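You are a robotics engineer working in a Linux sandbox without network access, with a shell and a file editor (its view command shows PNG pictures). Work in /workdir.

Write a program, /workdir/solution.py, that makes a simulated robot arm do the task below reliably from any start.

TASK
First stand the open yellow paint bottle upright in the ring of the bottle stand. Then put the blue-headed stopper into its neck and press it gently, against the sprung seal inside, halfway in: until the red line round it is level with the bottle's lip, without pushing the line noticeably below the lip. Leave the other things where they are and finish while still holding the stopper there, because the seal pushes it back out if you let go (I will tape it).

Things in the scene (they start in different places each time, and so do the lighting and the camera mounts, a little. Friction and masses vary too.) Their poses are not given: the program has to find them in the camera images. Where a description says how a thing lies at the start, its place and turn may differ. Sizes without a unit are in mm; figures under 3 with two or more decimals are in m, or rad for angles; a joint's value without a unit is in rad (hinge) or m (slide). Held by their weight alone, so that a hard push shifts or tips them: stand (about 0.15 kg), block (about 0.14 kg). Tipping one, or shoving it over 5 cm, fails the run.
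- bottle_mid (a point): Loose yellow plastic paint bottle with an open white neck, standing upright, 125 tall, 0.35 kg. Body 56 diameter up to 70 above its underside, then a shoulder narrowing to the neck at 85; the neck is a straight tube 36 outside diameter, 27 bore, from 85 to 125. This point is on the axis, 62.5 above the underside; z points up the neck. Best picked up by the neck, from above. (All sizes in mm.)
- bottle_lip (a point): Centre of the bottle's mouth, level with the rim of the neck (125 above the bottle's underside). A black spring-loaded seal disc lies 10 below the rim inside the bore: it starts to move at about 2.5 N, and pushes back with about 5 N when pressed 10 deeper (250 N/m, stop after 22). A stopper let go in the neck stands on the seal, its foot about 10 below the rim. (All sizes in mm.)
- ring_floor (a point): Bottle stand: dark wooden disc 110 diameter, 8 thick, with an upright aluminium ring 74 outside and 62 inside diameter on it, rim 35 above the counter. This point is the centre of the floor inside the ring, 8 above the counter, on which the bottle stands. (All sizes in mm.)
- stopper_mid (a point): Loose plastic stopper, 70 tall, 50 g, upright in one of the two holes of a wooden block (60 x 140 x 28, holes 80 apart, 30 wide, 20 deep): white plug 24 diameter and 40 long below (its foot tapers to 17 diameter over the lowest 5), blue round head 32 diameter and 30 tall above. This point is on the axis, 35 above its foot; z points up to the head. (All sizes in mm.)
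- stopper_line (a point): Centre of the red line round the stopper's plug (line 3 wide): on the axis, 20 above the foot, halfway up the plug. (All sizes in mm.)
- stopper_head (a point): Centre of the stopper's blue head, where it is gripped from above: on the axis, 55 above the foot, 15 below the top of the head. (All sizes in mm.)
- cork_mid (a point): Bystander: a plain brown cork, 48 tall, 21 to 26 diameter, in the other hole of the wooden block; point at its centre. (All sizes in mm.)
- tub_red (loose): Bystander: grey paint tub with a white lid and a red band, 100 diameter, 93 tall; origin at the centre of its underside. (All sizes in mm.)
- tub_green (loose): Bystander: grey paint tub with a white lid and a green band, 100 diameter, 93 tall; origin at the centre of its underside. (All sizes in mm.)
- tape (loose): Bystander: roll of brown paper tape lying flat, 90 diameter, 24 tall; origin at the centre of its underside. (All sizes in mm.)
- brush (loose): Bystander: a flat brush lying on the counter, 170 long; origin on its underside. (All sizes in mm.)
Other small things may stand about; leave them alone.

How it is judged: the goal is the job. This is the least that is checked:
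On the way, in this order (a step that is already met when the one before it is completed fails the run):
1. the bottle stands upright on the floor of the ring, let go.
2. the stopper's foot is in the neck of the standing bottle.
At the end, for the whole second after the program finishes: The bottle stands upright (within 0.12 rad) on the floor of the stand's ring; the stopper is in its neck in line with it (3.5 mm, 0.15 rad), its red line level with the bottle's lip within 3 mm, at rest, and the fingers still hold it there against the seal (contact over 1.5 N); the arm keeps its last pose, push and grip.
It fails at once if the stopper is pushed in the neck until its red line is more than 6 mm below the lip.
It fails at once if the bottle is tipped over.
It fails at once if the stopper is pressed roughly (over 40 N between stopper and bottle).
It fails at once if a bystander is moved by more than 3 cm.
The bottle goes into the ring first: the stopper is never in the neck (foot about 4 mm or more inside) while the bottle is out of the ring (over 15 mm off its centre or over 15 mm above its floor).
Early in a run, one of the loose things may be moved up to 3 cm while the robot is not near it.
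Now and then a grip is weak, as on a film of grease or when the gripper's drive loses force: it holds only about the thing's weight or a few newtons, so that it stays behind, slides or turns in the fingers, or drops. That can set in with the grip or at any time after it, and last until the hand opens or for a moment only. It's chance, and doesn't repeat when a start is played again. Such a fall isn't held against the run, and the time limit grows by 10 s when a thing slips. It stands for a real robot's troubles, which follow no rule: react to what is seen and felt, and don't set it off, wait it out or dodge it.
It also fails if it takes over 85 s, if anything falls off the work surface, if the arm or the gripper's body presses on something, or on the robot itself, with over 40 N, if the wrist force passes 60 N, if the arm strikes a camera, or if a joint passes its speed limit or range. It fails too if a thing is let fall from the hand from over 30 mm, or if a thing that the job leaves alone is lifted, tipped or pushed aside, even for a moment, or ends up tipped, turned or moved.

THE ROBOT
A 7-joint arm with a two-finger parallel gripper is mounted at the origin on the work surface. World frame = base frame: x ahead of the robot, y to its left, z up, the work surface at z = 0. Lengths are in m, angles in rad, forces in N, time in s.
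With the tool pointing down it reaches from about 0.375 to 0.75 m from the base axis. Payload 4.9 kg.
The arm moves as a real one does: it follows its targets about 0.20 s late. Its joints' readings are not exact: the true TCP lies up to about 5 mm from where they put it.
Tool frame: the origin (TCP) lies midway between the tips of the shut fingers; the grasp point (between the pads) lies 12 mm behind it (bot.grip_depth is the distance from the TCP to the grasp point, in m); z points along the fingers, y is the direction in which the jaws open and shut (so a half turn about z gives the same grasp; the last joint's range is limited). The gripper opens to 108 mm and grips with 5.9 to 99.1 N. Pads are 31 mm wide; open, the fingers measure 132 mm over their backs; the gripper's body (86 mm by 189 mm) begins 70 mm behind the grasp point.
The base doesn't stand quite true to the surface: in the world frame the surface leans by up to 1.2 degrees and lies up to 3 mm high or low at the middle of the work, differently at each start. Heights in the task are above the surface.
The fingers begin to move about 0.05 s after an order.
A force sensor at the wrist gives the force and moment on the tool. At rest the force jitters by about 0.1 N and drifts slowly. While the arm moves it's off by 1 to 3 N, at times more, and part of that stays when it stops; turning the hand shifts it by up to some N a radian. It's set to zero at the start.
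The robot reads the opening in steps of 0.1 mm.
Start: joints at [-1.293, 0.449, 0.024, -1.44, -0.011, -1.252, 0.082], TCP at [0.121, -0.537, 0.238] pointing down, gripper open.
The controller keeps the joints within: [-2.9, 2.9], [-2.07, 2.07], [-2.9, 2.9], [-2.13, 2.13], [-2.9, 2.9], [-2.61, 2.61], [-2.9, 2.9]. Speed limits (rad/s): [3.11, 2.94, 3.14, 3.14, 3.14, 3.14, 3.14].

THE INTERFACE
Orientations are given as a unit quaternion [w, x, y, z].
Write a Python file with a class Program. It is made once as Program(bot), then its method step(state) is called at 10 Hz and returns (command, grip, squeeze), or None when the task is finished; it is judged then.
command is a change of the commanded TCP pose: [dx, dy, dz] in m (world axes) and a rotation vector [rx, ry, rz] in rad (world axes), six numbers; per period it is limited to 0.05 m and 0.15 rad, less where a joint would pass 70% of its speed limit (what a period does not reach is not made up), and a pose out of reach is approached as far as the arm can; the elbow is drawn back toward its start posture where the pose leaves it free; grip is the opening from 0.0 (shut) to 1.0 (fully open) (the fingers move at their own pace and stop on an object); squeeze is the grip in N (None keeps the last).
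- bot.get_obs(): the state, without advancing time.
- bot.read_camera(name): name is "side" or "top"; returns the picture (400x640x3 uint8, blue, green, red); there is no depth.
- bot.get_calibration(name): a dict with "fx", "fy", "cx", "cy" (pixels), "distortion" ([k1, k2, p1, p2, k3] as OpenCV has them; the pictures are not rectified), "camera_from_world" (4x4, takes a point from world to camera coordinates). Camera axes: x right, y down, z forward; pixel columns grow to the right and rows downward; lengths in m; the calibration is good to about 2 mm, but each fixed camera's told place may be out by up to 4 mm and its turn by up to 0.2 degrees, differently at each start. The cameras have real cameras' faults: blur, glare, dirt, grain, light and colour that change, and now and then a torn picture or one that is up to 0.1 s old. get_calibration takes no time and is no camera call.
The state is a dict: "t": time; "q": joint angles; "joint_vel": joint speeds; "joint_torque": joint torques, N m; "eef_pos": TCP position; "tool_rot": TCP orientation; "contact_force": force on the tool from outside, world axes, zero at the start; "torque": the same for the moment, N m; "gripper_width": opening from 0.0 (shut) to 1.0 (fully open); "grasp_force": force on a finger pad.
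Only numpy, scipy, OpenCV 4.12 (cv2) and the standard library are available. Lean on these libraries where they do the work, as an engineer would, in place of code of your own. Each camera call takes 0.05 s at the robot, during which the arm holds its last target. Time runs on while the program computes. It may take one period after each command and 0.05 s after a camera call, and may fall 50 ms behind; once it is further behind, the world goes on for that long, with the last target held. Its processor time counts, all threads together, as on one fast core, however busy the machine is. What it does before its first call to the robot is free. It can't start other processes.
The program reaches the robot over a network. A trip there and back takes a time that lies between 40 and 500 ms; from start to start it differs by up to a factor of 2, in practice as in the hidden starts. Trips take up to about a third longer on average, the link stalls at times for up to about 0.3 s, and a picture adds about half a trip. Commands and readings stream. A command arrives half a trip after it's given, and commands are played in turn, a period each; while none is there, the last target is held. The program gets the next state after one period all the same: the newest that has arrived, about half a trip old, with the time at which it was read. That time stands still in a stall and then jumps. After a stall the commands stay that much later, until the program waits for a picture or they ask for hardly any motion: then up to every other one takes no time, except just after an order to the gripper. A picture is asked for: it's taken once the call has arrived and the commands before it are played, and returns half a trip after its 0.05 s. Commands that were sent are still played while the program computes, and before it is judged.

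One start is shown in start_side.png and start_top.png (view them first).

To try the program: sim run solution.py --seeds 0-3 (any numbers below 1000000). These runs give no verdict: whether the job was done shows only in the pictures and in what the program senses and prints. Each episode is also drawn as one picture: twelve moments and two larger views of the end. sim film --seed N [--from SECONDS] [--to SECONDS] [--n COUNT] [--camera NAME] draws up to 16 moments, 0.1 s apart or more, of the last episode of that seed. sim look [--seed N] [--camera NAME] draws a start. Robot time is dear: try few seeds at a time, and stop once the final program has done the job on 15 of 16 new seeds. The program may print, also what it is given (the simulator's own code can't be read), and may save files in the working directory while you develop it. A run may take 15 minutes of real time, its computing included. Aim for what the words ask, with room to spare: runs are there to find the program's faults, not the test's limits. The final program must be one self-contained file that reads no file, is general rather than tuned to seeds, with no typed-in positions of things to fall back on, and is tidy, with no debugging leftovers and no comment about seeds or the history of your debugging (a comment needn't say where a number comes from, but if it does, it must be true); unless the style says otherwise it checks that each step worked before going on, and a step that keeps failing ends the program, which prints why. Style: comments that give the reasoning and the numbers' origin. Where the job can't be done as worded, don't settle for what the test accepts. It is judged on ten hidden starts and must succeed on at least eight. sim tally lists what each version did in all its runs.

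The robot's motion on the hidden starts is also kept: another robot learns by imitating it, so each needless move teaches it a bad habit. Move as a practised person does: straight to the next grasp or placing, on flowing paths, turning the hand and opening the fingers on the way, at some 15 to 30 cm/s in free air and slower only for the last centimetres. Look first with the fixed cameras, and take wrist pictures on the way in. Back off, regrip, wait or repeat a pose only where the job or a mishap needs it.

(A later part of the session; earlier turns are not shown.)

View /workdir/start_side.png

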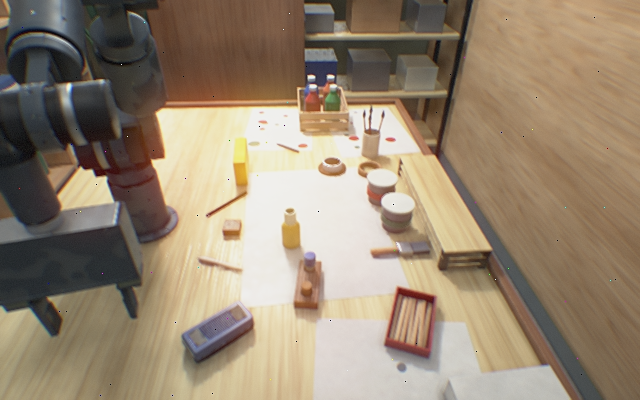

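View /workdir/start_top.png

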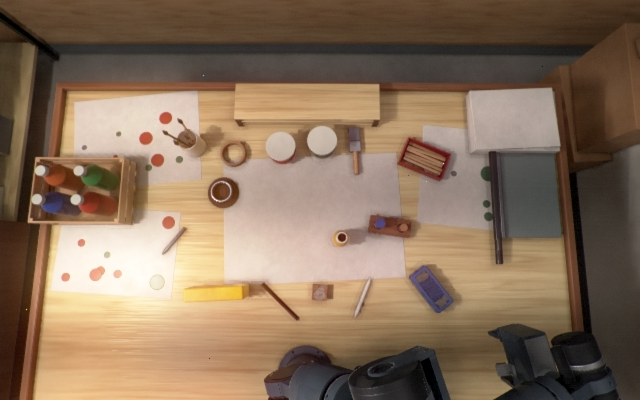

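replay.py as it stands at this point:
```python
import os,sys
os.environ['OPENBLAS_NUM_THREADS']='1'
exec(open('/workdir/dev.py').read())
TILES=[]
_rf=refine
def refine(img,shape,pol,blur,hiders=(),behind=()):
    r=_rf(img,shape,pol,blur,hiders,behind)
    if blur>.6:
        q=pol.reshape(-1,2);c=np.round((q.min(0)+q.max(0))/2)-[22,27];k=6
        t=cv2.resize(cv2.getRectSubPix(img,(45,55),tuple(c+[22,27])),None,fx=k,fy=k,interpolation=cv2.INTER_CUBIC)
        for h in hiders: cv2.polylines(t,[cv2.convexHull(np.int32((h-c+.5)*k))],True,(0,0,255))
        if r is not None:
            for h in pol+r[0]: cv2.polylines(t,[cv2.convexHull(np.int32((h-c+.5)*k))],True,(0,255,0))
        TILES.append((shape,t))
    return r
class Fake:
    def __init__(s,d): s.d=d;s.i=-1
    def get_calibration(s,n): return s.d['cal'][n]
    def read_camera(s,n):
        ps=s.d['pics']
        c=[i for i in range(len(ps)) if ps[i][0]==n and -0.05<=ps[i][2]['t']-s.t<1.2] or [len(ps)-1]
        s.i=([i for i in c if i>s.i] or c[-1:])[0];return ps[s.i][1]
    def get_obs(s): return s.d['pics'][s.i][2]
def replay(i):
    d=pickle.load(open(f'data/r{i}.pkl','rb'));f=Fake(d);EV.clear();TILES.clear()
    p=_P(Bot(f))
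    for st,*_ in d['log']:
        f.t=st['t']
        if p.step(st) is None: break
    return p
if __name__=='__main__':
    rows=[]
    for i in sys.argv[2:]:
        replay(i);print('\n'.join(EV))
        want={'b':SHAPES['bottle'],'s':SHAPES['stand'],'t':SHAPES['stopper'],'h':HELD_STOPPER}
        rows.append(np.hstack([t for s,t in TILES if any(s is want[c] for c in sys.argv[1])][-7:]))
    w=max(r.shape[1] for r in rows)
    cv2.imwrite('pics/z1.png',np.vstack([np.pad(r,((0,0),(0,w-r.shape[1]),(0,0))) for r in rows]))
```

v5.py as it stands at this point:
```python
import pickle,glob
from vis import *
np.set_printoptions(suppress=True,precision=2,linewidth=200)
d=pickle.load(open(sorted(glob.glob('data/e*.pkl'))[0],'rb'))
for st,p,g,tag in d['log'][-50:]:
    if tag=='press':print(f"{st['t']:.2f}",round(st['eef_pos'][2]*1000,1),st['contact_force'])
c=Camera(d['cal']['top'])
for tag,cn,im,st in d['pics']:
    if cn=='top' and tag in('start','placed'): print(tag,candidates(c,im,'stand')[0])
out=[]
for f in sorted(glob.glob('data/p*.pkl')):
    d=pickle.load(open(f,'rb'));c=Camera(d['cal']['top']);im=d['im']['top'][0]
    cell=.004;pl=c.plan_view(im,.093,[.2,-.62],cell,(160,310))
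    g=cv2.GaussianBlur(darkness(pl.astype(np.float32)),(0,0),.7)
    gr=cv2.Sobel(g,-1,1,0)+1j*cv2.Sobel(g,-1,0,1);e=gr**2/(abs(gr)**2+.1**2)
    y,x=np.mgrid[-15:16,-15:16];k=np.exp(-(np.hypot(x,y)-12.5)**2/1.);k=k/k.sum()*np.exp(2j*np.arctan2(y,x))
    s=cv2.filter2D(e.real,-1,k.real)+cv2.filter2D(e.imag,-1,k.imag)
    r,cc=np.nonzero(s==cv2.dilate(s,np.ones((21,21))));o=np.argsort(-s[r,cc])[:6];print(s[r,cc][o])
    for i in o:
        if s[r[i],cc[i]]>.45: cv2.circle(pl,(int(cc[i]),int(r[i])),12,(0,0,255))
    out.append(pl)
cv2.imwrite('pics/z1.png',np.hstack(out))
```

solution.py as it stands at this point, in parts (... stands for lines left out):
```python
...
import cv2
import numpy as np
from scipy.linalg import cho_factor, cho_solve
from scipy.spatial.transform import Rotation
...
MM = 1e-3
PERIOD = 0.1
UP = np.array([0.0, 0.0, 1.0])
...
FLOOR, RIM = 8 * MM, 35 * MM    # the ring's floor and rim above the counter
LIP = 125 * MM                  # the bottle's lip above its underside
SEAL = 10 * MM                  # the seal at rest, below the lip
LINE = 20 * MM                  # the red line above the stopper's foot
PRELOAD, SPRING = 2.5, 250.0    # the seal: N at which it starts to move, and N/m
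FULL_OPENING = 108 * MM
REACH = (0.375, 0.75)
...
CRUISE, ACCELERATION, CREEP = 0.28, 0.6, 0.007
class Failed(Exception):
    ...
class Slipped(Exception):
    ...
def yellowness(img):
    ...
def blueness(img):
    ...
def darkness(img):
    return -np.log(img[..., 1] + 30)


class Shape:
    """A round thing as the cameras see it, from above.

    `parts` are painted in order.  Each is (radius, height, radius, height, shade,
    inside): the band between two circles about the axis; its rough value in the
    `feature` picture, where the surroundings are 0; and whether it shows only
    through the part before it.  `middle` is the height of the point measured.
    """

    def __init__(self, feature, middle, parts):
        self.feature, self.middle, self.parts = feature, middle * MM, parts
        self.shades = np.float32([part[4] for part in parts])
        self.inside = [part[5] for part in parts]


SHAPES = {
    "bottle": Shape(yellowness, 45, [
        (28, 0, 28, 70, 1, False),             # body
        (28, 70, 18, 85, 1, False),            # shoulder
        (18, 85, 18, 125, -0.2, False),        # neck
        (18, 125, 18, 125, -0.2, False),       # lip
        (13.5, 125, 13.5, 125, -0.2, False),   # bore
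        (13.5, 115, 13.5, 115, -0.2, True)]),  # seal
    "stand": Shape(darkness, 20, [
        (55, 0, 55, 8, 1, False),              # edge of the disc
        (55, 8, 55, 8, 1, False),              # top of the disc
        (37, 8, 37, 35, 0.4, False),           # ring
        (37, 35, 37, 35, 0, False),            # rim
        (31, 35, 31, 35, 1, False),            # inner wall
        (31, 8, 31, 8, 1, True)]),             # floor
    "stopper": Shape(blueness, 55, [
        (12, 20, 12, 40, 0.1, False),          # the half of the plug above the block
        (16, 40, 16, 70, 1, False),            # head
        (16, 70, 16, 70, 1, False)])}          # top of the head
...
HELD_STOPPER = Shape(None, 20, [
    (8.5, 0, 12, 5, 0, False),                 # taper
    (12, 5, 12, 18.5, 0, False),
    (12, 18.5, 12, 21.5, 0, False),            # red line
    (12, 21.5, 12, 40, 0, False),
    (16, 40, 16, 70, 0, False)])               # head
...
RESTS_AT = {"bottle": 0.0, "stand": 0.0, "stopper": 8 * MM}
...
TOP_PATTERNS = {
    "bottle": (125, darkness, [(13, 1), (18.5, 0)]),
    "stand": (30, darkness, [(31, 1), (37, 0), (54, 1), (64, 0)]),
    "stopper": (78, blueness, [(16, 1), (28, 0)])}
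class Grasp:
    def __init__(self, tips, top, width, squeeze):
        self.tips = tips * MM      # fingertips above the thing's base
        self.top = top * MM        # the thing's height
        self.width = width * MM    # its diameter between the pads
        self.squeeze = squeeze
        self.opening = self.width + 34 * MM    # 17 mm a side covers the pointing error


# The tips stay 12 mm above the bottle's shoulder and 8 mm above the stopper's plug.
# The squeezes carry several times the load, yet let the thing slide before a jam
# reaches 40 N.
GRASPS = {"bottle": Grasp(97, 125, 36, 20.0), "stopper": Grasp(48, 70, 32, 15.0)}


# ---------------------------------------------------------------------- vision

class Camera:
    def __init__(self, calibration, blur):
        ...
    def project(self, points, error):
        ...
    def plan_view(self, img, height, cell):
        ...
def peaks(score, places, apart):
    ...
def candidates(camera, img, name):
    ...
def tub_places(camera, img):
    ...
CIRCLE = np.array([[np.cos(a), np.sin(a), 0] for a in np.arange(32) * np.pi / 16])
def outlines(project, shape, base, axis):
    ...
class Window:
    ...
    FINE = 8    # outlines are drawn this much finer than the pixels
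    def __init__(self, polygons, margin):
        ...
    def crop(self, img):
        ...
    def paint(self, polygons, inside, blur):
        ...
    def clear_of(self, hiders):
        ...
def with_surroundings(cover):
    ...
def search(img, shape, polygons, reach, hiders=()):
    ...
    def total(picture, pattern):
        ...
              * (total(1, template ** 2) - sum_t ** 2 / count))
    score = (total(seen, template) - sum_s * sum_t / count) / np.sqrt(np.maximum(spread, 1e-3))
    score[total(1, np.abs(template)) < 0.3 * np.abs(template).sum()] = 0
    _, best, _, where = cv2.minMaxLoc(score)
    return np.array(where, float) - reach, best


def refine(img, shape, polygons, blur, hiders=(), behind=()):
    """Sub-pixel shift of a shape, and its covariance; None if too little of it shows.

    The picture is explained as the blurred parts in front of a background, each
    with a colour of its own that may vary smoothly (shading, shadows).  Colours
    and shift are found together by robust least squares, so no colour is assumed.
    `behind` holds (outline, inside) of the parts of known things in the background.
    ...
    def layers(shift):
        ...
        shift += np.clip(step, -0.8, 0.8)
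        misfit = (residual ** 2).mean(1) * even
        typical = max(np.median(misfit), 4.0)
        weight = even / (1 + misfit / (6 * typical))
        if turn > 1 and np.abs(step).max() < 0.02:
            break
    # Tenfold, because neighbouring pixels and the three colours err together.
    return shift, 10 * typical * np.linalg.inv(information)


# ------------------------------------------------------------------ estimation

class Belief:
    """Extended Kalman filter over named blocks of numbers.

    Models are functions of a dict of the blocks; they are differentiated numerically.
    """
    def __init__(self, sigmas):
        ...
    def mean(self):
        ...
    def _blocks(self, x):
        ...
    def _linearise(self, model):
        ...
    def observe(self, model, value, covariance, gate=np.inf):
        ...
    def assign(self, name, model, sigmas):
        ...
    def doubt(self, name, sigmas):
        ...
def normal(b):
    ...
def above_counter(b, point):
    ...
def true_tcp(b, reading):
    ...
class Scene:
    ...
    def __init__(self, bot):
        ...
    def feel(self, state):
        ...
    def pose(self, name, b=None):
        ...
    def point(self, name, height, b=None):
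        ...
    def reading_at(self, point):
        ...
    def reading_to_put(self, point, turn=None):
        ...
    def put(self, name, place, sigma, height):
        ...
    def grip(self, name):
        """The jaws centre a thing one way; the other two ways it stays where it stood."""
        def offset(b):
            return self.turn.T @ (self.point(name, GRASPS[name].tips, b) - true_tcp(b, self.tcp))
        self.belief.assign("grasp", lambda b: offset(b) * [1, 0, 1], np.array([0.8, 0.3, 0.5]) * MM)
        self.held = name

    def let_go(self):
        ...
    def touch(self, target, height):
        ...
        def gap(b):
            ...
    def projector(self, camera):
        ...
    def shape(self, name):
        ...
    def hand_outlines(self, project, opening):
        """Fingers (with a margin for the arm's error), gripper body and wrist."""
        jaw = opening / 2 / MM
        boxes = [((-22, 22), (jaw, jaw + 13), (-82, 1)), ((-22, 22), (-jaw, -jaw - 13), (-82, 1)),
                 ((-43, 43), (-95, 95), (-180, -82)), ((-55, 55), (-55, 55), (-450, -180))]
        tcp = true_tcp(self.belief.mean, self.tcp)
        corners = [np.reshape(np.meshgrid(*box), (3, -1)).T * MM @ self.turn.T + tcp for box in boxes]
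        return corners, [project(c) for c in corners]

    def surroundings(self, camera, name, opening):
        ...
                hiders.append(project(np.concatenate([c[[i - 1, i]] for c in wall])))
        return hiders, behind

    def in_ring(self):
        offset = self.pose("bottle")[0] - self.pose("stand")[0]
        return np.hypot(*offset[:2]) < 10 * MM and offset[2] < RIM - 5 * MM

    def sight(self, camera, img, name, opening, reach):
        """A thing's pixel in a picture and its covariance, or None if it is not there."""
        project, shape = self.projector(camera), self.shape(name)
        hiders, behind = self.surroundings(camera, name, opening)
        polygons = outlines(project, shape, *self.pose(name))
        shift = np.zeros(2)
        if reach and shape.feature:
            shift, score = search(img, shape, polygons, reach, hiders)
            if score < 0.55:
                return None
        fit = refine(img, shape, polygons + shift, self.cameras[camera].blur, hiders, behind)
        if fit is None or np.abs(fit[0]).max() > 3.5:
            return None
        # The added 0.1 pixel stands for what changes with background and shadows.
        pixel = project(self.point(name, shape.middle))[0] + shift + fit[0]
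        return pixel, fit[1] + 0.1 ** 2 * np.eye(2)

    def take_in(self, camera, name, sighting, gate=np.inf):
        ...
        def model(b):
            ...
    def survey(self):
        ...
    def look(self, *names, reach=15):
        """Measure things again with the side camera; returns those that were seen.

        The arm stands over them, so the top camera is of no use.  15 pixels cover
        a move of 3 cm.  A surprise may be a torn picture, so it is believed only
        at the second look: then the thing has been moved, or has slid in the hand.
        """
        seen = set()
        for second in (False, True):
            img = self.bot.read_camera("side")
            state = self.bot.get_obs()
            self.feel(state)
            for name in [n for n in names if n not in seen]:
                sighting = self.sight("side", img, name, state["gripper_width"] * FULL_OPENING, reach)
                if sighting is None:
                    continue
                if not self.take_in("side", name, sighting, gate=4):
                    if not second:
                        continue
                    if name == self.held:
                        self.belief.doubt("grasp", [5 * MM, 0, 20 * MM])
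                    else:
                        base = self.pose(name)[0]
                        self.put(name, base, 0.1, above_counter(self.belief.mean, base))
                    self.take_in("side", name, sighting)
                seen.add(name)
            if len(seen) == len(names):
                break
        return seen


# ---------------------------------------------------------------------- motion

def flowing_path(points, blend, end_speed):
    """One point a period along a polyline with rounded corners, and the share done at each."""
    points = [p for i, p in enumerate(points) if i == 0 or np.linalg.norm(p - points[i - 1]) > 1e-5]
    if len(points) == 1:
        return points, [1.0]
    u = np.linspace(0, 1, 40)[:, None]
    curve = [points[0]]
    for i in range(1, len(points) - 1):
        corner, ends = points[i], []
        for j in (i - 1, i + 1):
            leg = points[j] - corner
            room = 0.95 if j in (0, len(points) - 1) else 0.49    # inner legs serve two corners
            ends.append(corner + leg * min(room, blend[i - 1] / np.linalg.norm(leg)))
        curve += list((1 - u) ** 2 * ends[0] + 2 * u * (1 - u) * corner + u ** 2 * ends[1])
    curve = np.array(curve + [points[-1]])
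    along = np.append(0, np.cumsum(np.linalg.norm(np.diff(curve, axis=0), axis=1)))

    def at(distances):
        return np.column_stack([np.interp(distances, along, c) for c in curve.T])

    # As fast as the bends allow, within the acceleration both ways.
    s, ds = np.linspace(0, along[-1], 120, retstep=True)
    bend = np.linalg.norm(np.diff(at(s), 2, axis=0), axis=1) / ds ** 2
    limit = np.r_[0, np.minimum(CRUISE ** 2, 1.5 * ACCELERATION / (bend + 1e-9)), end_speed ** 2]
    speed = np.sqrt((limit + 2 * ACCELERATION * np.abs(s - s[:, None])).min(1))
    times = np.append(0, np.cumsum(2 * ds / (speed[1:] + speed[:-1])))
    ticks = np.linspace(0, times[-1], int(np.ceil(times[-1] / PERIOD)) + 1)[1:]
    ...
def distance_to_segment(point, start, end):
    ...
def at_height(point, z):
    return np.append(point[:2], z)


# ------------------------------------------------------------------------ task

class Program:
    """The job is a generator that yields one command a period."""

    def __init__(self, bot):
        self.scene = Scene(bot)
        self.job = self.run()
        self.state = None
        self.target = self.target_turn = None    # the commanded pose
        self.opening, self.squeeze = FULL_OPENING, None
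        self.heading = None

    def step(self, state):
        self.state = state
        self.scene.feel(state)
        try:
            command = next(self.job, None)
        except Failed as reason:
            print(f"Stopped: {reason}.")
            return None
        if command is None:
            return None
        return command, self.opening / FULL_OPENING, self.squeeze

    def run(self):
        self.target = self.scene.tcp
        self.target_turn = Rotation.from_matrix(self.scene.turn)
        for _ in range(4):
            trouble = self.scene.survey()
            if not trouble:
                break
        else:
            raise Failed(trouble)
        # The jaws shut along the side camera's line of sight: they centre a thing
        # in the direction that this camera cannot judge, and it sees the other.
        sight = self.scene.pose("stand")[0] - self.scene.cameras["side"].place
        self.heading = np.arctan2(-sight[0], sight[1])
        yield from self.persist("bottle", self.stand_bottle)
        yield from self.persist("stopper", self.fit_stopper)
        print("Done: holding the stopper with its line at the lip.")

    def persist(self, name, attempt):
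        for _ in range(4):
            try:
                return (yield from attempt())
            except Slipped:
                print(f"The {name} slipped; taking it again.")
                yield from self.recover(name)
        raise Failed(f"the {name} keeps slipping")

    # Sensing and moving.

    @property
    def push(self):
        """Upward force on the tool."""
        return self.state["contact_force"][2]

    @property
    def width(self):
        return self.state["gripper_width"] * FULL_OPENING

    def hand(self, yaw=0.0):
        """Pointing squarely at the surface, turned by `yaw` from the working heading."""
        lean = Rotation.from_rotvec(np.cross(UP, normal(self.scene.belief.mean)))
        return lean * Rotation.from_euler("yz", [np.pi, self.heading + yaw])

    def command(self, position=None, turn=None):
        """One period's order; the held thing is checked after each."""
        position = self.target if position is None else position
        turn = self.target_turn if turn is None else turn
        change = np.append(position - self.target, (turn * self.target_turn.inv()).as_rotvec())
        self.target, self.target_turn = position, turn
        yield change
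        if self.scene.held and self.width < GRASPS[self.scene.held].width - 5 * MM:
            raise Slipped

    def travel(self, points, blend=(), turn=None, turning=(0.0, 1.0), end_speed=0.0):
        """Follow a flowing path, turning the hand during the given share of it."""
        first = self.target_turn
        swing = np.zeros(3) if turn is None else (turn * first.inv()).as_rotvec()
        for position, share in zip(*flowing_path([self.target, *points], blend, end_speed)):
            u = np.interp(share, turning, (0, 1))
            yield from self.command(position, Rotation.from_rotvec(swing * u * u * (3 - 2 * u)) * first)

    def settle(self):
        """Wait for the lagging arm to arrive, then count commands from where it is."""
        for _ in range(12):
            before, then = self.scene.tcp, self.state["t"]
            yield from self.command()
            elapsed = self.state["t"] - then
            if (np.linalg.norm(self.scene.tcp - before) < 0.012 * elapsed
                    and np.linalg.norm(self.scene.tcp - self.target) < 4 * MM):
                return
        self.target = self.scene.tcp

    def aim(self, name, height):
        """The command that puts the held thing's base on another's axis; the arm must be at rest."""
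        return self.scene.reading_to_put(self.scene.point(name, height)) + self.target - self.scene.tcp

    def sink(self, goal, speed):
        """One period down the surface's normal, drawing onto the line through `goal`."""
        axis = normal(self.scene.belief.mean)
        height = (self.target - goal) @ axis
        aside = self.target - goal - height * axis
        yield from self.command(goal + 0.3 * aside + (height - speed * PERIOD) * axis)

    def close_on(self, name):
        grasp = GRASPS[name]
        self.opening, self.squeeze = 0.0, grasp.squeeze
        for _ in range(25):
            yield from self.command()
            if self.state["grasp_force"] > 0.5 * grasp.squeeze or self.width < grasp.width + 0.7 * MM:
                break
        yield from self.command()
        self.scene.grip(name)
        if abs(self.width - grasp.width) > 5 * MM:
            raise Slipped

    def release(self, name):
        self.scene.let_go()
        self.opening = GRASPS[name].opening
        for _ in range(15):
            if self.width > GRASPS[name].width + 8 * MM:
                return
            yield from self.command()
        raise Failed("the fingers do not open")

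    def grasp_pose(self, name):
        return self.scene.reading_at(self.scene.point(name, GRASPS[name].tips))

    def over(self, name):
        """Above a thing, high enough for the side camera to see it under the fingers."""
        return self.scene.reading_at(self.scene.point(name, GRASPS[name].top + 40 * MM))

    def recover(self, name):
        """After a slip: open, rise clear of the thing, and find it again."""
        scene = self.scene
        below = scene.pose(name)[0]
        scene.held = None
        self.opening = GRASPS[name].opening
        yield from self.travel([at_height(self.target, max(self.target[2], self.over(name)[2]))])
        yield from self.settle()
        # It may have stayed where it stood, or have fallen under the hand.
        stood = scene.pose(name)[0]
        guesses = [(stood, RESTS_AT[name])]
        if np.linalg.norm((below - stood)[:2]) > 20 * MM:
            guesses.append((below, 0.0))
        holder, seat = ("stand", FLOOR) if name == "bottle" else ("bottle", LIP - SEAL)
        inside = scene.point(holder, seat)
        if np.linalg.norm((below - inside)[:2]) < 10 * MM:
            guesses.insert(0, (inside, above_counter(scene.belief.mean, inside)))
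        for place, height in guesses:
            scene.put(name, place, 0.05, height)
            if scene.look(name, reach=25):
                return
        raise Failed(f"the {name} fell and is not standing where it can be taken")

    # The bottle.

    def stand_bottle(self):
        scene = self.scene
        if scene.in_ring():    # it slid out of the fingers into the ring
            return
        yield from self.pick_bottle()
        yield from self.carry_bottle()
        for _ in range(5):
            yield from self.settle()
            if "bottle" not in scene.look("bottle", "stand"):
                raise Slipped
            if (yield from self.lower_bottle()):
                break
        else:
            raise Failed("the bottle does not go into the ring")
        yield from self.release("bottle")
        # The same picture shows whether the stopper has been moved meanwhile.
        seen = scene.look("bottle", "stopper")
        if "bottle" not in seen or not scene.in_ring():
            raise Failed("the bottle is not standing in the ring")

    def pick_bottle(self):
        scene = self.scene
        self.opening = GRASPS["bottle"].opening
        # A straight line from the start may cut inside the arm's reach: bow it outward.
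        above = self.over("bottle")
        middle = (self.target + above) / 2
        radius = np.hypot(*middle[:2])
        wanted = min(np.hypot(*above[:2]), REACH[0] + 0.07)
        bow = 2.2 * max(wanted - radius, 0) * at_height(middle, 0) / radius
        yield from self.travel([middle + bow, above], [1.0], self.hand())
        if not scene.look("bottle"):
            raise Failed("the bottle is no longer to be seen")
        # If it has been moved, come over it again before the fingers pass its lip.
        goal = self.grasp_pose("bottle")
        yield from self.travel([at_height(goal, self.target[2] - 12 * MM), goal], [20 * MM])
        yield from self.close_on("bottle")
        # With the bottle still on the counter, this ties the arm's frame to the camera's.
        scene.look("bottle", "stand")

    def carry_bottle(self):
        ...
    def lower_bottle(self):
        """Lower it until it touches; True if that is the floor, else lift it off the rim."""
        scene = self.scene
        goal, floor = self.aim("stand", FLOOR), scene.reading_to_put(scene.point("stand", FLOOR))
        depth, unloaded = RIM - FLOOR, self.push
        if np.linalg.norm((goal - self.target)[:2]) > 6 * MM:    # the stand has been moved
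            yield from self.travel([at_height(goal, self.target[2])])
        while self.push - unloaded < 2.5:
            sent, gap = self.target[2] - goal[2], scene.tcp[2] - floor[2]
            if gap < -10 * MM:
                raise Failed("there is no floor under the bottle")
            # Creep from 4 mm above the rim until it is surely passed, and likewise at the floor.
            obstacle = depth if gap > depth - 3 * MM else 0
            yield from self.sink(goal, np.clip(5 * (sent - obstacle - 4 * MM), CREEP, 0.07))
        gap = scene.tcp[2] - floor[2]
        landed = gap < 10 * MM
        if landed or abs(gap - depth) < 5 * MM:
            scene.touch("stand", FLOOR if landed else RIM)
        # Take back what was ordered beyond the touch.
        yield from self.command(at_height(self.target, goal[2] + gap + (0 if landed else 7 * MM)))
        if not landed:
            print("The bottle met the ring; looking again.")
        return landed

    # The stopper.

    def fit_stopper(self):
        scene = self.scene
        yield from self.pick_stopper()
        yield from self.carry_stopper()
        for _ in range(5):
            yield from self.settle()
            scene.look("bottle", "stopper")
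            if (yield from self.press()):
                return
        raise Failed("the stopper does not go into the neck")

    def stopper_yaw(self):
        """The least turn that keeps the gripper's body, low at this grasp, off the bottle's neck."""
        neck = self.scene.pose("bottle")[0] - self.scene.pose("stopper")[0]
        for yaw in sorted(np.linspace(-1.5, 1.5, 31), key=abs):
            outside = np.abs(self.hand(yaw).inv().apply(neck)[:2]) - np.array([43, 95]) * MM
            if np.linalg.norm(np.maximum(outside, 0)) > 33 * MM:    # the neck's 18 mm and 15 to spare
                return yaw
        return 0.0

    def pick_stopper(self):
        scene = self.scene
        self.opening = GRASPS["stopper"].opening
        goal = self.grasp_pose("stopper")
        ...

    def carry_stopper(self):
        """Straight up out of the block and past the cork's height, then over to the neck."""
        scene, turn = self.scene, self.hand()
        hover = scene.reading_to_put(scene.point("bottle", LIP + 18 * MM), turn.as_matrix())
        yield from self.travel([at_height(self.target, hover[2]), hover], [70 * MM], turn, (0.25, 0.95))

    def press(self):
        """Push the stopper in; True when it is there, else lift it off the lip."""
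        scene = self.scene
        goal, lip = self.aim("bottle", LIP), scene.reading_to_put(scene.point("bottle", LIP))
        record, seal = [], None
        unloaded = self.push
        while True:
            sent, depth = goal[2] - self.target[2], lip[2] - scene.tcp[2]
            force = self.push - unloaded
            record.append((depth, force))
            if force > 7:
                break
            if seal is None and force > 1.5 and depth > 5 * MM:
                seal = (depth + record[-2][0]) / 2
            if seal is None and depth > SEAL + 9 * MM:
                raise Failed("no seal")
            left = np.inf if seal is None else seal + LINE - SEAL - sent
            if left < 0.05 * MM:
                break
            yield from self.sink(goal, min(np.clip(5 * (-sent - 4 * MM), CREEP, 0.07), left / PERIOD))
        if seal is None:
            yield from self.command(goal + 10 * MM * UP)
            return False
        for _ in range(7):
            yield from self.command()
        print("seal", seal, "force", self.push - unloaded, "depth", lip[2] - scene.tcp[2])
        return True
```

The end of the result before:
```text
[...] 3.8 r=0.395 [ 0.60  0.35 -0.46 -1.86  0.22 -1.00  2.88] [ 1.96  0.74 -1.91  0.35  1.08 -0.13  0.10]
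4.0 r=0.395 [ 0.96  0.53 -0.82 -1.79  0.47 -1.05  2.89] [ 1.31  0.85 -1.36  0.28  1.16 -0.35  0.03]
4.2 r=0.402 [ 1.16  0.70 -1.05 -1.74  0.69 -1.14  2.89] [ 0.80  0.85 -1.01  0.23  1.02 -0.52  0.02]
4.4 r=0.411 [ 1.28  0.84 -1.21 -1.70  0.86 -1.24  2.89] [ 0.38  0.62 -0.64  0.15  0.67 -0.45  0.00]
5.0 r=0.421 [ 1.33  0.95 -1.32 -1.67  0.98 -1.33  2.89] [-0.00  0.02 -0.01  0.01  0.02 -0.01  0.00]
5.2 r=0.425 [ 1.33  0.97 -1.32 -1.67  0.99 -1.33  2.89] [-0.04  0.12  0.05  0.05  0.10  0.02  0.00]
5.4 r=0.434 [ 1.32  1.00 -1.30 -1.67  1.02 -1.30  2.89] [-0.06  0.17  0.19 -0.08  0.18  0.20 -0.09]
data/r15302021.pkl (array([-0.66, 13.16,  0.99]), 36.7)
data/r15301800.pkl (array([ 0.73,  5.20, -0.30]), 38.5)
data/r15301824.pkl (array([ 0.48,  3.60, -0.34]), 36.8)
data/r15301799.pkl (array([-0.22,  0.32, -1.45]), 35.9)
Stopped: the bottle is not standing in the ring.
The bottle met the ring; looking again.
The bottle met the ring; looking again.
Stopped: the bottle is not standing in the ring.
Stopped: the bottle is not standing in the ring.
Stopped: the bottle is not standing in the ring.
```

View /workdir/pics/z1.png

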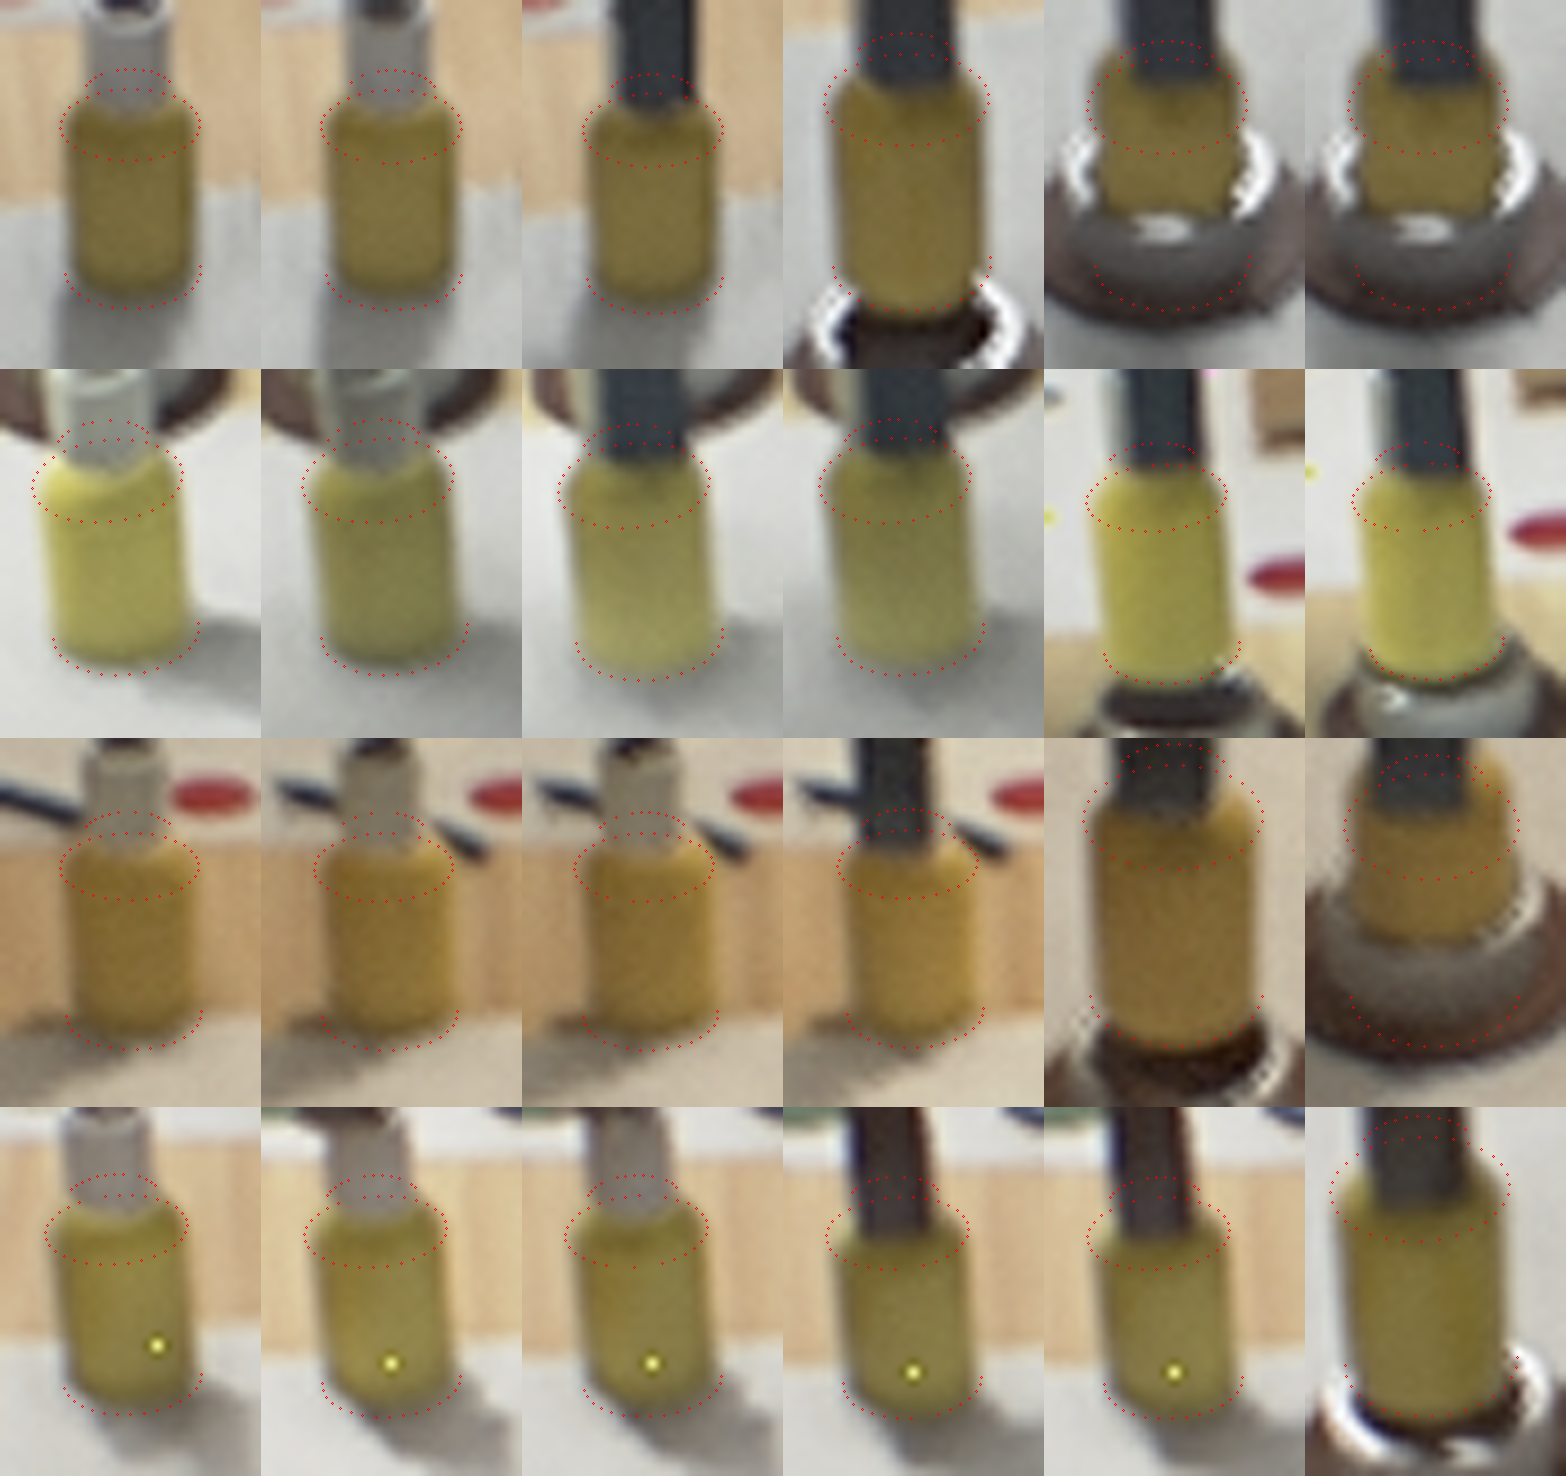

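```bash
cd /workdir; cat > t4.py <<'E'
exec(open('replay.py').read().split("if __name__")[0])
import glob
src=open('solution.py').read()
fn=src[src.index('def refine('):src.index('# ------------------------------------------------------------------ estimation')].replace('def refine(','def refq(').replace('return shift, 10 * typical * np.linalg.inv(information)','return shift,np.log(10+misfit).mean()')
exec(fn)
C=[]
for f in sorted(glob.glob('data/p*.pkl')):
    d=pickle.load(open(f,'rb'))
    class B:
        def get_calibration(s,n): return d['cal'][n]
        def read_camera(s,n): return np.mean(d['im'][n],0).astype(np.uint8)
    sc=Scene(B());sc.feel(d['st']);Scene.take_in=_ti;Scene.sight=_si;print(sc.survey(),end=' ')
    C.append((sc,B().read_camera('side')))
def ev(name,parts,blur=.75):
    sh=Shape(None,45,[p+(0,False) if len(p)==4 else p for p in parts]);r=[];dv=[]
    for sc,im in C:
        pol=outlines(sc.projector('side'),sh,*sc.pose(name));h,b=sc.surroundings('side',name,.1)
        s,q=refq(im,sh,pol,blur,h,b);r.append(q)
        if name=='bottle':
            pr=sc.projector('side');m=pr(sc.point(name,.07))[0]
            up=np.array([[-50,-50],[50,-50],[50,0],[-50,0]])+m;lo=np.array([[-50,50],[50,50],[50,6],[-50,6]])+m
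            dv.append(refq(im,sh,pol+s,blur,h+[up],b)[0][1]-refq(im,sh,pol+s,blur,h+[lo],b)[0][1])
    return np.mean(r).round(4),np.round(dv,2),np.round(np.mean(dv),2) if dv else 0
top=SHAPES['bottle'].parts[3:]
for r in(28,27.3):
  for c,h in((0.1,.1),(3,3),(5,5),(7,4)):
    print(r,c,h,ev('bottle',[(r-c,0,r,h),(r,h,r,70),(r,70,18,85),(18,85,18,125)]+top))
for sh in([(27.5,70,25,78),(25,78,18,85)],[(27.5,70,18,83)],[(27.5,70,18,85)],[(27.5,70,15,85)]):
    print(sh,ev('bottle',[(24,0,27.5,3),(27.5,3,27.5,70)]+sh+[(18,85,18,125)]+top))
for bl in(.6,.75,.9): print(bl,ev('bottle',[(24,0,27.5,3),(27.5,3,27.5,70),(27.5,70,18,85),(18,85,18,125)]+top,bl))
E
python3 t4.py
```

```text
None None None None None None None None 28 0.1 0.1 (np.float64(3.2057), array([-0.48, -0.55, -0.06, -0.37, -0.41, -0.53, -2.11, -0.18]), np.float64(-0.59))
28 3 3 (np.float64(3.2031), array([ 0.04,  0.07,  0.2 , -0.13,  0.38,  0.01, -1.29,  0.15]), np.float64(-0.07))
28 5 5 (np.float64(3.2107), array([ 0.3 ,  0.6 ,  0.99,  0.32,  0.59,  0.45, -1.13,  1.03]), np.float64(0.39))
28 7 4 (np.float64(3.2046), array([ 0.44,  0.42,  0.81,  0.3 ,  0.7 ,  0.37, -1.41,  0.63]), np.float64(0.28))
27.3 0.1 0.1 (np.float64(3.1677), array([-0.26, -0.37, -0.01, -0.29, -0.02, -0.3 , -2.13, -0.1 ]), np.float64(-0.43))
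27.3 3 3 (np.float64(3.1663), array([ 0.15,  0.2 ,  0.31,  0.12,  0.5 ,  0.1 , -1.29,  0.21]), np.float64(0.04))
27.3 5 5 (np.float64(3.1737), array([ 0.53,  0.8 ,  1.05,  0.49,  0.6 ,  0.63, -1.03,  1.06]), np.float64(0.52))
27.3 7 4 (np.float64(3.1714), array([ 0.53,  0.55,  0.95,  0.46,  0.76,  0.47, -1.37,  0.7 ]), np.float64(0.38))
[(27.5, 70, 25, 78), (25, 78, 18, 85)] (np.float64(3.1873), array([-0.08,  0.21,  0.34, -0.01,  0.04,  0.15, -1.34,  0.3 ]), np.float64(-0.05))
[(27.5, 70, 18, 83)] (np.float64(3.1757), array([ 0.05,  0.28,  0.71,  0.21,  0.58,  0.3 , -1.31,  0.37]), np.float64(0.15))
[(27.5, 70, 18, 85)] (np.float64(3.1759), array([ 0.04,  0.27,  0.32,  0.05,  0.54,  0.24, -1.34,  0.35]), np.float64(0.06))
[(27.5, 70, 15, 85)] (np.float64(3.1768), array([ 0.05,  0.28,  0.65,  0.17,  0.61,  0.27, -1.35,  0.33]), np.float64(0.13))
0.6 (np.float64(3.2322), array([-0.21,  0.18,  0.03, -0.28,  0.45, -0.08, -1.55,  0.27]), np.float64(-0.15))
0.75 (np.float64(3.1759), array([ 0.04,  0.27,  0.32,  0.05,  0.54,  0.24, -1.34,  0.35]), np.float64(0.06))
0.9 (np.float64(3.18), array([ 0.29,  0.37,  0.88,  0.44,  0.63,  0.44, -1.45,  0.43]), np.float64(0.25))
```

```bash
cd /workdir; python3 - <<'E'
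s=open('solution.py').read()
def rep(a,b):
    global s
    assert s.count(a)==1,a
    s=s.replace(a,b)
def between(a,b,new):
    global s
    i=s.index(a);j=s.index(b,i) if b else len(s)
    s=s[:i]+new+s[j:]
rep("""        (28, 0, 28, 70, 1, False),             # body
        (28, 70, 18, 85, 1, False),            # shoulder""","""        (24.5, 0, 27.3, 2.5, 1, False),        # rounded foot, and
        (27.3, 2.5, 27.3, 70, 1, False),       # body, both as they fit sample pictures
        (27.3, 70, 18, 85, 1, False),          # shoulder""")
rep("self.width + 34 * MM    # 17 mm a side","self.width + 40 * MM    # 20 mm a side")
rep("Grasp(97, 125, 36, 20.0)","Grasp(97, 125, 36, 15.0)")
rep("np.array([0.8, 0.3, 0.5]) * MM)","np.array([2, 0.4, 0.5]) * MM)")
rep("(-82, 1)), ((-22, 22), (-jaw, -jaw - 13), (-82, 1))","(-82, 4)), ((-22, 22), (-jaw, -jaw - 13), (-82, 4))")
rep("""        return lean * Rotation.from_euler("yz", [np.pi, self.heading + yaw])""","""        # Of the two half turns, this one keeps the last joint in the middle of its range.
        return lean * Rotation.from_euler("xz", [np.pi, self.heading + yaw])""")
between("                    if name == self.held:\n","                seen.add(name)","""                    self.accept_surprise(name, sighting)
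""")
rep("""        return seen

""","""        return seen

    def accept_surprise(self, name, sighting):
        if name == self.held:
            # Only a thing that shows lower than expected can have slid down.
            expected = self.projector("side")(self.point(name, self.shape(name).middle))[0]
            slid = sighting[0][1] > expected[1] + 1
            self.belief.doubt("grasp", [5 * MM, MM, 20 * MM if slid else MM])
            self.take_in("side", name, sighting)
            return
        height = above_counter(self.belief.mean, self.pose(name)[0])
        for _ in range(2):    # twice, as perspective is not linear over a long way
            self.put(name, self.pose(name)[0], 0.1, height)
            self.take_in("side", name, sighting)

    def find_again(self, name, guesses):
        \"\"\"Look for a lost thing near some (place, height above the counter).\"\"\"
        img = self.bot.read_camera("side")
        opening, shape, rated = GRASPS[name].opening, SHAPES[name], []
        for place, height, reach in guesses:
            self.put(name, place, 0.1, height)
            polygons = outlines(self.projector("side"), shape, *self.pose(name))
            rated.append(search(img, shape, polygons, reach, self.surroundings("side", name, opening)[0])[1])
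        # The first guess that fits about as well as any other.
        place, height, reach = guesses[np.argmax(np.array(rated) > max(rated) - 0.05)]
        self.put(name, place, 0.1, height)
        sighting = self.sight("side", img, name, opening, reach)
        if sighting is not None:
            self.accept_surprise(name, sighting)
        return sighting is not None

""")
rep("""    def sight(self,""","""    def in_neck(self):
        offset = self.pose("stopper")[0] - self.point("bottle", LIP)
        return np.hypot(*offset[:2]) < 8 * MM and offset[2] < -4 * MM

    def sight(self,""")
between("    def recover(self","    # The bottle.",'''    def recover(self, name):
        """After a slip: open, get out of the camera's way, and find the thing again."""
        scene = self.scene
        if name == "stopper" and scene.in_neck():
            return (yield from self.leave_on_seal())
        below = scene.pose(name)[0]
        scene.held = None
        stood = scene.pose(name)[0]
        self.opening = GRASPS[name].opening
        # It is somewhere along the way it was carried; the hand must be behind it to see it.
        eye = scene.cameras["side"].place
        far = max(stood, below, key=lambda p: np.linalg.norm((p - eye)[:2]))
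        z = max(self.target[2], self.over(name)[2] + 15 * MM)
        yield from self.travel([at_height(self.target, z), at_height(far, z)], [20 * MM])
        yield from self.settle()
        holder, seat = ("stand", FLOOR) if name == "bottle" else ("bottle", LIP - SEAL)
        inside = scene.point(holder, seat)
        guesses = [(stood, above_counter(scene.belief.mean, stood), 3), (below, 0.0, 30)]
        if np.linalg.norm((below - inside)[:2]) < 30 * MM:
            guesses.insert(0, (inside, above_counter(scene.belief.mean, inside), 2))
        if not scene.find_again(name, guesses):
            raise Failed(f"the {name} fell and is not standing where it can be taken")

''')
between("        # The same picture shows whether","    def pick_bottle",'''        # The stopper is approached without a stop, so see now whether it has been moved.
        if not scene.look("stopper"):
            raise Failed("the stopper is no longer to be seen")

''')
rep("""            obstacle = depth if gap > depth - 3 * MM else 0
            yield from self.sink(goal, np.clip(5 * (sent - obstacle - 4 * MM), CREEP, 0.07))
""","""            obstacle, fastest = (depth, 0.07) if gap > depth - 4 * MM else (0, 0.035)
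            yield from self.sink(goal, np.clip(5 * (sent - obstacle - 4 * MM), CREEP, fastest))
""")
rep("""        landed = gap < 10 * MM
        if landed or abs(gap - depth) < 5 * MM:
            scene.touch("stand", FLOOR if landed else RIM)
""","""        landed = gap < 15 * MM
        scene.touch("stand", FLOOR if landed else RIM)
""")
between("    def fit_stopper","    def stopper_yaw",'''    def fit_stopper(self):
        scene = self.scene
        if scene.in_neck():    # after a slip: take it where it stands, and ease it off the seal
            yield from self.travel([self.grasp_pose("stopper")])
            yield from self.close_on("stopper")
            yield from self.travel([self.target + 3 * MM * UP])
        else:
            yield from self.pick_stopper()
            yield from self.carry_stopper()
        for _ in range(5):
            yield from self.settle()
            if not scene.in_neck():
                if "bottle" not in scene.look("bottle", "stopper") or not scene.in_ring():
                    raise Failed("the bottle is not standing in the ring")
            if (yield from self.press()):
                return
        raise Failed("the stopper does not go into the neck")

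''')
between("    def press(self)",None,'''    def press(self):
        """Push the stopper in; True when it is there, else lift it off what blocks it.

        The force steps up where the foot meets the seal and then grows with the
        spring.  The line is at the lip 10 mm past that step.  More force than the
        spring explains is a jam; less means the stopper slides in the fingers.
        """
        scene = self.scene
        goal, lip = self.aim("bottle", LIP), scene.reading_to_put(scene.point("bottle", LIP))
        stroke = LINE - SEAL
        free = [self.push]    # forces felt before the seal; the latest are the zero
        seal, preloads = None, []
        depth = lip[2] - scene.tcp[2]
        while True:
            sent = goal[2] - self.target[2]
            left = np.inf if seal is None else seal + stroke - sent
            if left < 0.05 * MM:
                break
            yield from self.sink(goal, min(np.clip(5 * (-sent - 4 * MM), CREEP, 0.07), left / PERIOD))
            before, depth = depth, lip[2] - scene.tcp[2]
            force = self.push - np.median(free[-9:])
            if force < 0.6 * PRELOAD:    # nothing yet, or only the taper brushing the lip
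                seal, preloads = None, []
                free.append(self.push)
                if depth > SEAL + 7 * MM:
                    raise Slipped
                continue
            if seal is None:
                seal = (before + depth) / 2
            preloads.append(force - SPRING * (depth - seal))
            if preloads[-1] > PRELOAD + 1.5:
                print("The stopper met the lip; looking again.")
                if depth < 4 * MM:
                    scene.touch("bottle", LIP)
                yield from self.command(at_height(self.target, goal[2] - min(depth, 0) + 6 * MM))
                yield from self.travel([self.target + 10 * MM * UP])
                return False
            if len(preloads) > 3 and max(preloads[-3:]) < PRELOAD - 1.2:
                raise Slipped
        wanted = np.median(free[-9:]) + np.median(preloads[:5]) + SPRING * stroke
        print("seal", round(seal * 1000, 1), np.round(preloads, 1))
        yield from self.hold(wanted)
        return True

    def hold(self, wanted):
        """Check at rest that the seal pushes as it should; make up once for a small slip."""
        for retry in (False, True):
            yield from self.settle()
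            forces = []
            for _ in range(4):
                yield from self.command()
                forces.append(self.push)
            short = (wanted - np.mean(forces[1:])) / SPRING
            print("short", round(short * 1000, 1))
            if short < 2 * MM:
                return
            if retry or short > 6 * MM:
                raise Slipped
            for _ in range(round(short / (CREEP * PERIOD))):
                yield from self.sink(self.target, CREEP)

    def leave_on_seal(self):
        """Let the spring out first, so that it cannot flick the stopper, then open."""
        scene = self.scene
        pressed = np.clip((self.push - self.zero - PRELOAD) / SPRING, 0, LINE - SEAL)
        yield from self.travel([at_height(self.target, scene.tcp[2] + pressed + MM)])
        yield from self.settle()
        yield from self.release("stopper")
        scene.belief.assign("stopper", lambda b: scene.point("bottle", LIP - SEAL, b), [0.7 * MM] * 3)
''')
rep("""            force = self.push - np.median(free[-9:])
""","""            self.zero = np.median(free[-9:])
            force = self.push - self.zero
""")
rep("wanted = np.median(free[-9:]) +","wanted = self.zero +")
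rep("        self.heading = None\n","        self.heading = None\n        self.zero = 0.0    # the upward force with the stopper hanging free\n")
open('solution.py','w').write(s)
E
mkdir -p old; mv data/r*.pkl old; sim run dev.py --seeds 0-5
```

```text
seed 0: ran (23.79 s, 0.42 s of it while the program computed)
  peaks (forces smoothed over 0.04 s; joint_speed as a share of its limit): {'wrist_N': 30.29, 'joint_speed': 0.23}
  printed:
    seal 10.9 [2.2 2.5 2.  2.4 2.5 2.6 2.7 2.6 2.4 2.2 2.3]
    short 0.5
    Done: holding the stopper with its line at the lip.
    id 15544243 surface [-0.11 -4.79 12.47]
    4.6 side bottle inn [ 2.77 -1.95] sd [0.1  0.12] REJ
    4.8 side bottle inn [ 2.79 -1.84] sd [0.1  0.12] REJ
    4.8 side bottle inn [ 2.78 -1.87] sd [0.1  0.12] 
    4.8 side bottle inn [ 0.   -0.05] sd [0.1  0.12] 
    6.4 side bottle inn [-0.04 -0.34] sd [0.11 0.16] 
    6.4 side stand inn [ 0.07 -0.07] sd [0.1 0.1] 
    8.9 side bottle inn [ 0.17 -0.01] sd [0.1  0.11] 
    8.9 side stand inn [ 0.02 -0.01] sd [0.1 0.1] 
    touch stand 0.008 [ 0.07 -0.77  0.97]
    13.2 side stopper inn [0.19 0.45] sd [0.14 0.14] 
    17.6 side bottle inn [-0.17 -0.02] sd [0.1  0.11] 
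    17.6 side stopper inn [ 0.25 -0.1 ] sd [0.11 0.14] 
seed 1: stopped at 4.99 s: the force at the wrist passed 60 N (4.99 s, 0.33 s of it while the program computed)
  peaks (forces smoothed over 0.04 s; joint_speed as a share of its limit): {'wrist_N': 62.32, 'joint_speed': 0.17}
seed 2: ran (25.0 s, 0.52 s of it while the program computed)
  peaks (forces smoothed over 0.04 s; joint_speed as a share of its limit): {'wrist_N': 20.69, 'joint_speed': 0.17}
  printed:
    seal 9.5 [2.3 2.3 2.6 2.5 2.6 2.2 2.2 2.2 2.6 2.3 2.3 2.4]
    short -0.1
    Done: holding the stopper with its line at the lip.
    id 15544276 surface [ 0.31 -1.7  13.36]
    4.7 side bottle inn [-0.03  0.26] sd [0.1  0.12] 
    6.4 side bottle inn [-0.01 -0.09] sd [0.11 0.14] 
    6.4 side stand inn [ 2.17 -5.74] sd [0.1 0.1] REJ
    6.7 side stand inn [ 2.17 -5.72] sd [0.1 0.1] REJ
    6.7 side stand inn [ 2.17 -5.72] sd [0.1 0.1] 
    6.7 side stand inn [ 0.04 -0.11] sd [0.1 0.1] 
    9.4 side bottle inn [ 0.36 -0.98] sd [0.1  0.11] 
    9.4 side stand inn [0.14 0.44] sd [0.1  0.11] 
    touch stand 0.008 [ 0.09 -0.35  0.04]
    13.9 side stopper inn [0.08 0.05] sd [0.11 0.12] 
    19.2 side bottle inn [-0.17  0.2 ] sd [0.1  0.11] 
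    19.2 side stopper inn [0.37 0.07] sd [0.11 0.19] 
seed 3: ran (29.08 s, 0.61 s of it while the program computed)
  peaks (forces smoothed over 0.04 s; joint_speed as a share of its limit): {'wrist_N': 24.4, 'joint_speed': 0.2}
  printed:
    The bottle slipped; taking it again.
    seal 9.3 [1.8 2.1 2.1 2.1 2.1 2.1 2.3 2.2 2.2 2.2 2.2 2.3 2. ]
    short 0.3
    Done: holding the stopper with its line at the lip.
    id 15544012 surface [-0.7  12.91  4.36]
    4.7 side bottle inn [-5.69  0.24] sd [0.11 0.12] REJ
    4.9 side bottle inn [-5.65  0.03] sd [0.11 0.12] REJ
    4.9 side bottle inn [-5.67  0.03] sd [0.11 0.12] 
    4.9 side bottle inn [-0.01  0.  ] sd [0.11 0.12] 
    6.4 side bottle inn [ 0.46 -0.03] sd [0.12 0.16] 
    6.4 side stand inn [ 0.05 -0.19] sd [0.1 0.1] 
    8.3 side bottle inn [0.33 0.4 ] sd [0.11 0.12] 
    8.3 side bottle inn [-0.02  0.  ] sd [0.11 0.12] 
    8.9 side bottle inn [-0.05  0.2 ] sd [0.11 0.12] 
    10.3 side bottle inn [ 0.97 -1.61] sd [0.19 0.22] REJ
    10.3 side stand inn [ 0.06 -0.09] sd [0.1 0.1] 
    10.6 side bottle inn [-0.04  0.27] sd [0.11 0.14] 
    13.1 side bottle inn [ 0.49 -1.05] sd [0.1  0.11] 
    13.1 side stand inn [-0.03  0.05] sd [0.1  0.11] 
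    touch stand 0.008 [ 0.23 -1.07  0.73]
    17.8 side stopper inn [-0.02  0.04] sd [0.12 0.12] 
    23.3 side bottle inn [-0.16  0.33] sd [0.1  0.11] 
    23.3 side stopper inn [ 0.25 -0.08] sd [0.11 0.14] 
seed 4: ran (20.98 s, 0.35 s of it while the program computed)
  peaks (forces smoothed over 0.04 s; joint_speed as a share of its limit): {'wrist_N': 31.7, 'joint_speed': 0.16}
  printed:
    The bottle met the ring; looking again.
    The bottle met the ring; looking again.
    The bottle met the ring; looking again.
    The bottle met the ring; looking again.
    The bottle met the ring; looking again.
    Stopped: the bottle does not go into the ring.
    id 15550295 surface [ 0.48 19.43 -3.42]
    4.2 side bottle inn [-0.08 -0.07] sd [0.14 0.17] 
    5.7 side bottle inn [-2.73 -4.01] sd [0.2  0.23] REJ
    5.7 side stand inn [0.01 0.  ] sd [0.13 0.13] 
    5.8 side bottle inn [-2.52 -4.11] sd [0.2  0.23] REJ
    5.8 side bottle inn [-2.52 -4.11] sd [0.2  0.23] 
    7.9 side bottle inn [0.33 4.05] sd [0.2  0.17] REJ
    7.9 side stand inn [-0.09  0.04] sd [0.15 0.14] 
    8.1 side bottle inn [0.22 4.02] sd [0.17 0.16] REJ
    8.1 side bottle inn [0.22 4.02] sd [0.17 0.16] 
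    touch stand 0.035 [  1.55   1.76 -11.8 ]
    11.2 side bottle inn [-0.47  1.59] sd [0.23 0.32] 
    11.2 side stand inn [-0.07 -0.17] sd [0.14 0.15] 
    touch stand 0.035 [ 0.26  0.17 -4.17]
    13.7 side bottle inn [-0.56  1.32] sd [0.21 0.3 ] 
    13.7 side stand inn [-0.05 -0.22] sd [0.14 0.15] 
    touch stand 0.035 [ 0.33  0.22 -0.66]
    15.8 side bottle inn [-0.4   0.87] sd [0.21 0.23] 
    15.8 side stand inn [-0.06 -0.29] sd [0.14 0.15] 
    touch stand 0.035 [ 0.5   0.31 -0.64]
    18.2 side bottle inn [-0.13  0.59] sd [0.19 0.23] 
    18.2 side stand inn [-0.11 -0.01] sd [0.14 0.15] 
    touch stand 0.035 [ 0.41  0.36 -0.57]
seed 5: ran (25.43 s, 0.38 s of it while the program computed)
  peaks (forces smoothed over 0.04 s; joint_speed as a share of its limit): {'wrist_N': 19.56, 'joint_speed': 0.24}
  printed:
    seal 8.7 [2.3 2.5 2.4 2.4 2.4 2.4 2.2 2.1 2.  2.2 2.3 2.7 2.5]
    short 0.5
    Done: holding the stopper with its line at the lip.
    id 15571954 surface [-0.22  1.26 18.2 ]
    4.4 side bottle inn [5.86 1.37] sd [0.1  0.12] REJ
    4.5 side bottle inn [5.87 1.29] sd [0.1  0.11] REJ
    4.5 side bottle inn [5.87 1.25] sd [0.1  0.11] 
    4.5 side bottle inn [-0.03 -0.04] sd [0.1  0.11] 
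    6.1 side bottle inn [-0.11 -0.11] sd [0.11 0.14] 
    6.1 side stand inn [-0.01 -0.14] sd [0.1 0.1] 
    8.2 side bottle inn [ 0.08 -0.01] sd [0.11 0.12] 
    8.2 side stand inn [0.06 0.03] sd [0.11 0.11] 
    touch stand 0.008 [ 0.08  0.82 -0.45]
    12.8 side stopper inn [-0.05 -0.09] sd [0.12 0.12] 
    19.6 side bottle inn [-0.09  0.29] sd [0.11 0.12] 
    19.6 side stopper inn [-0.25 -0.71] sd [0.12 0.18] 
seed 0 drawn, picture: /workdir/pics/film_21_0.png
seed 1 drawn, picture: /workdir/pics/film_21_1.png
seed 2 drawn, picture: /workdir/pics/film_21_2.png
seed 3 drawn, picture: /workdir/pics/film_21_3.png
seed 4 drawn, picture: /workdir/pics/film_21_4.png
seed 5 drawn, picture: /workdir/pics/film_21_5.png
6 run
```

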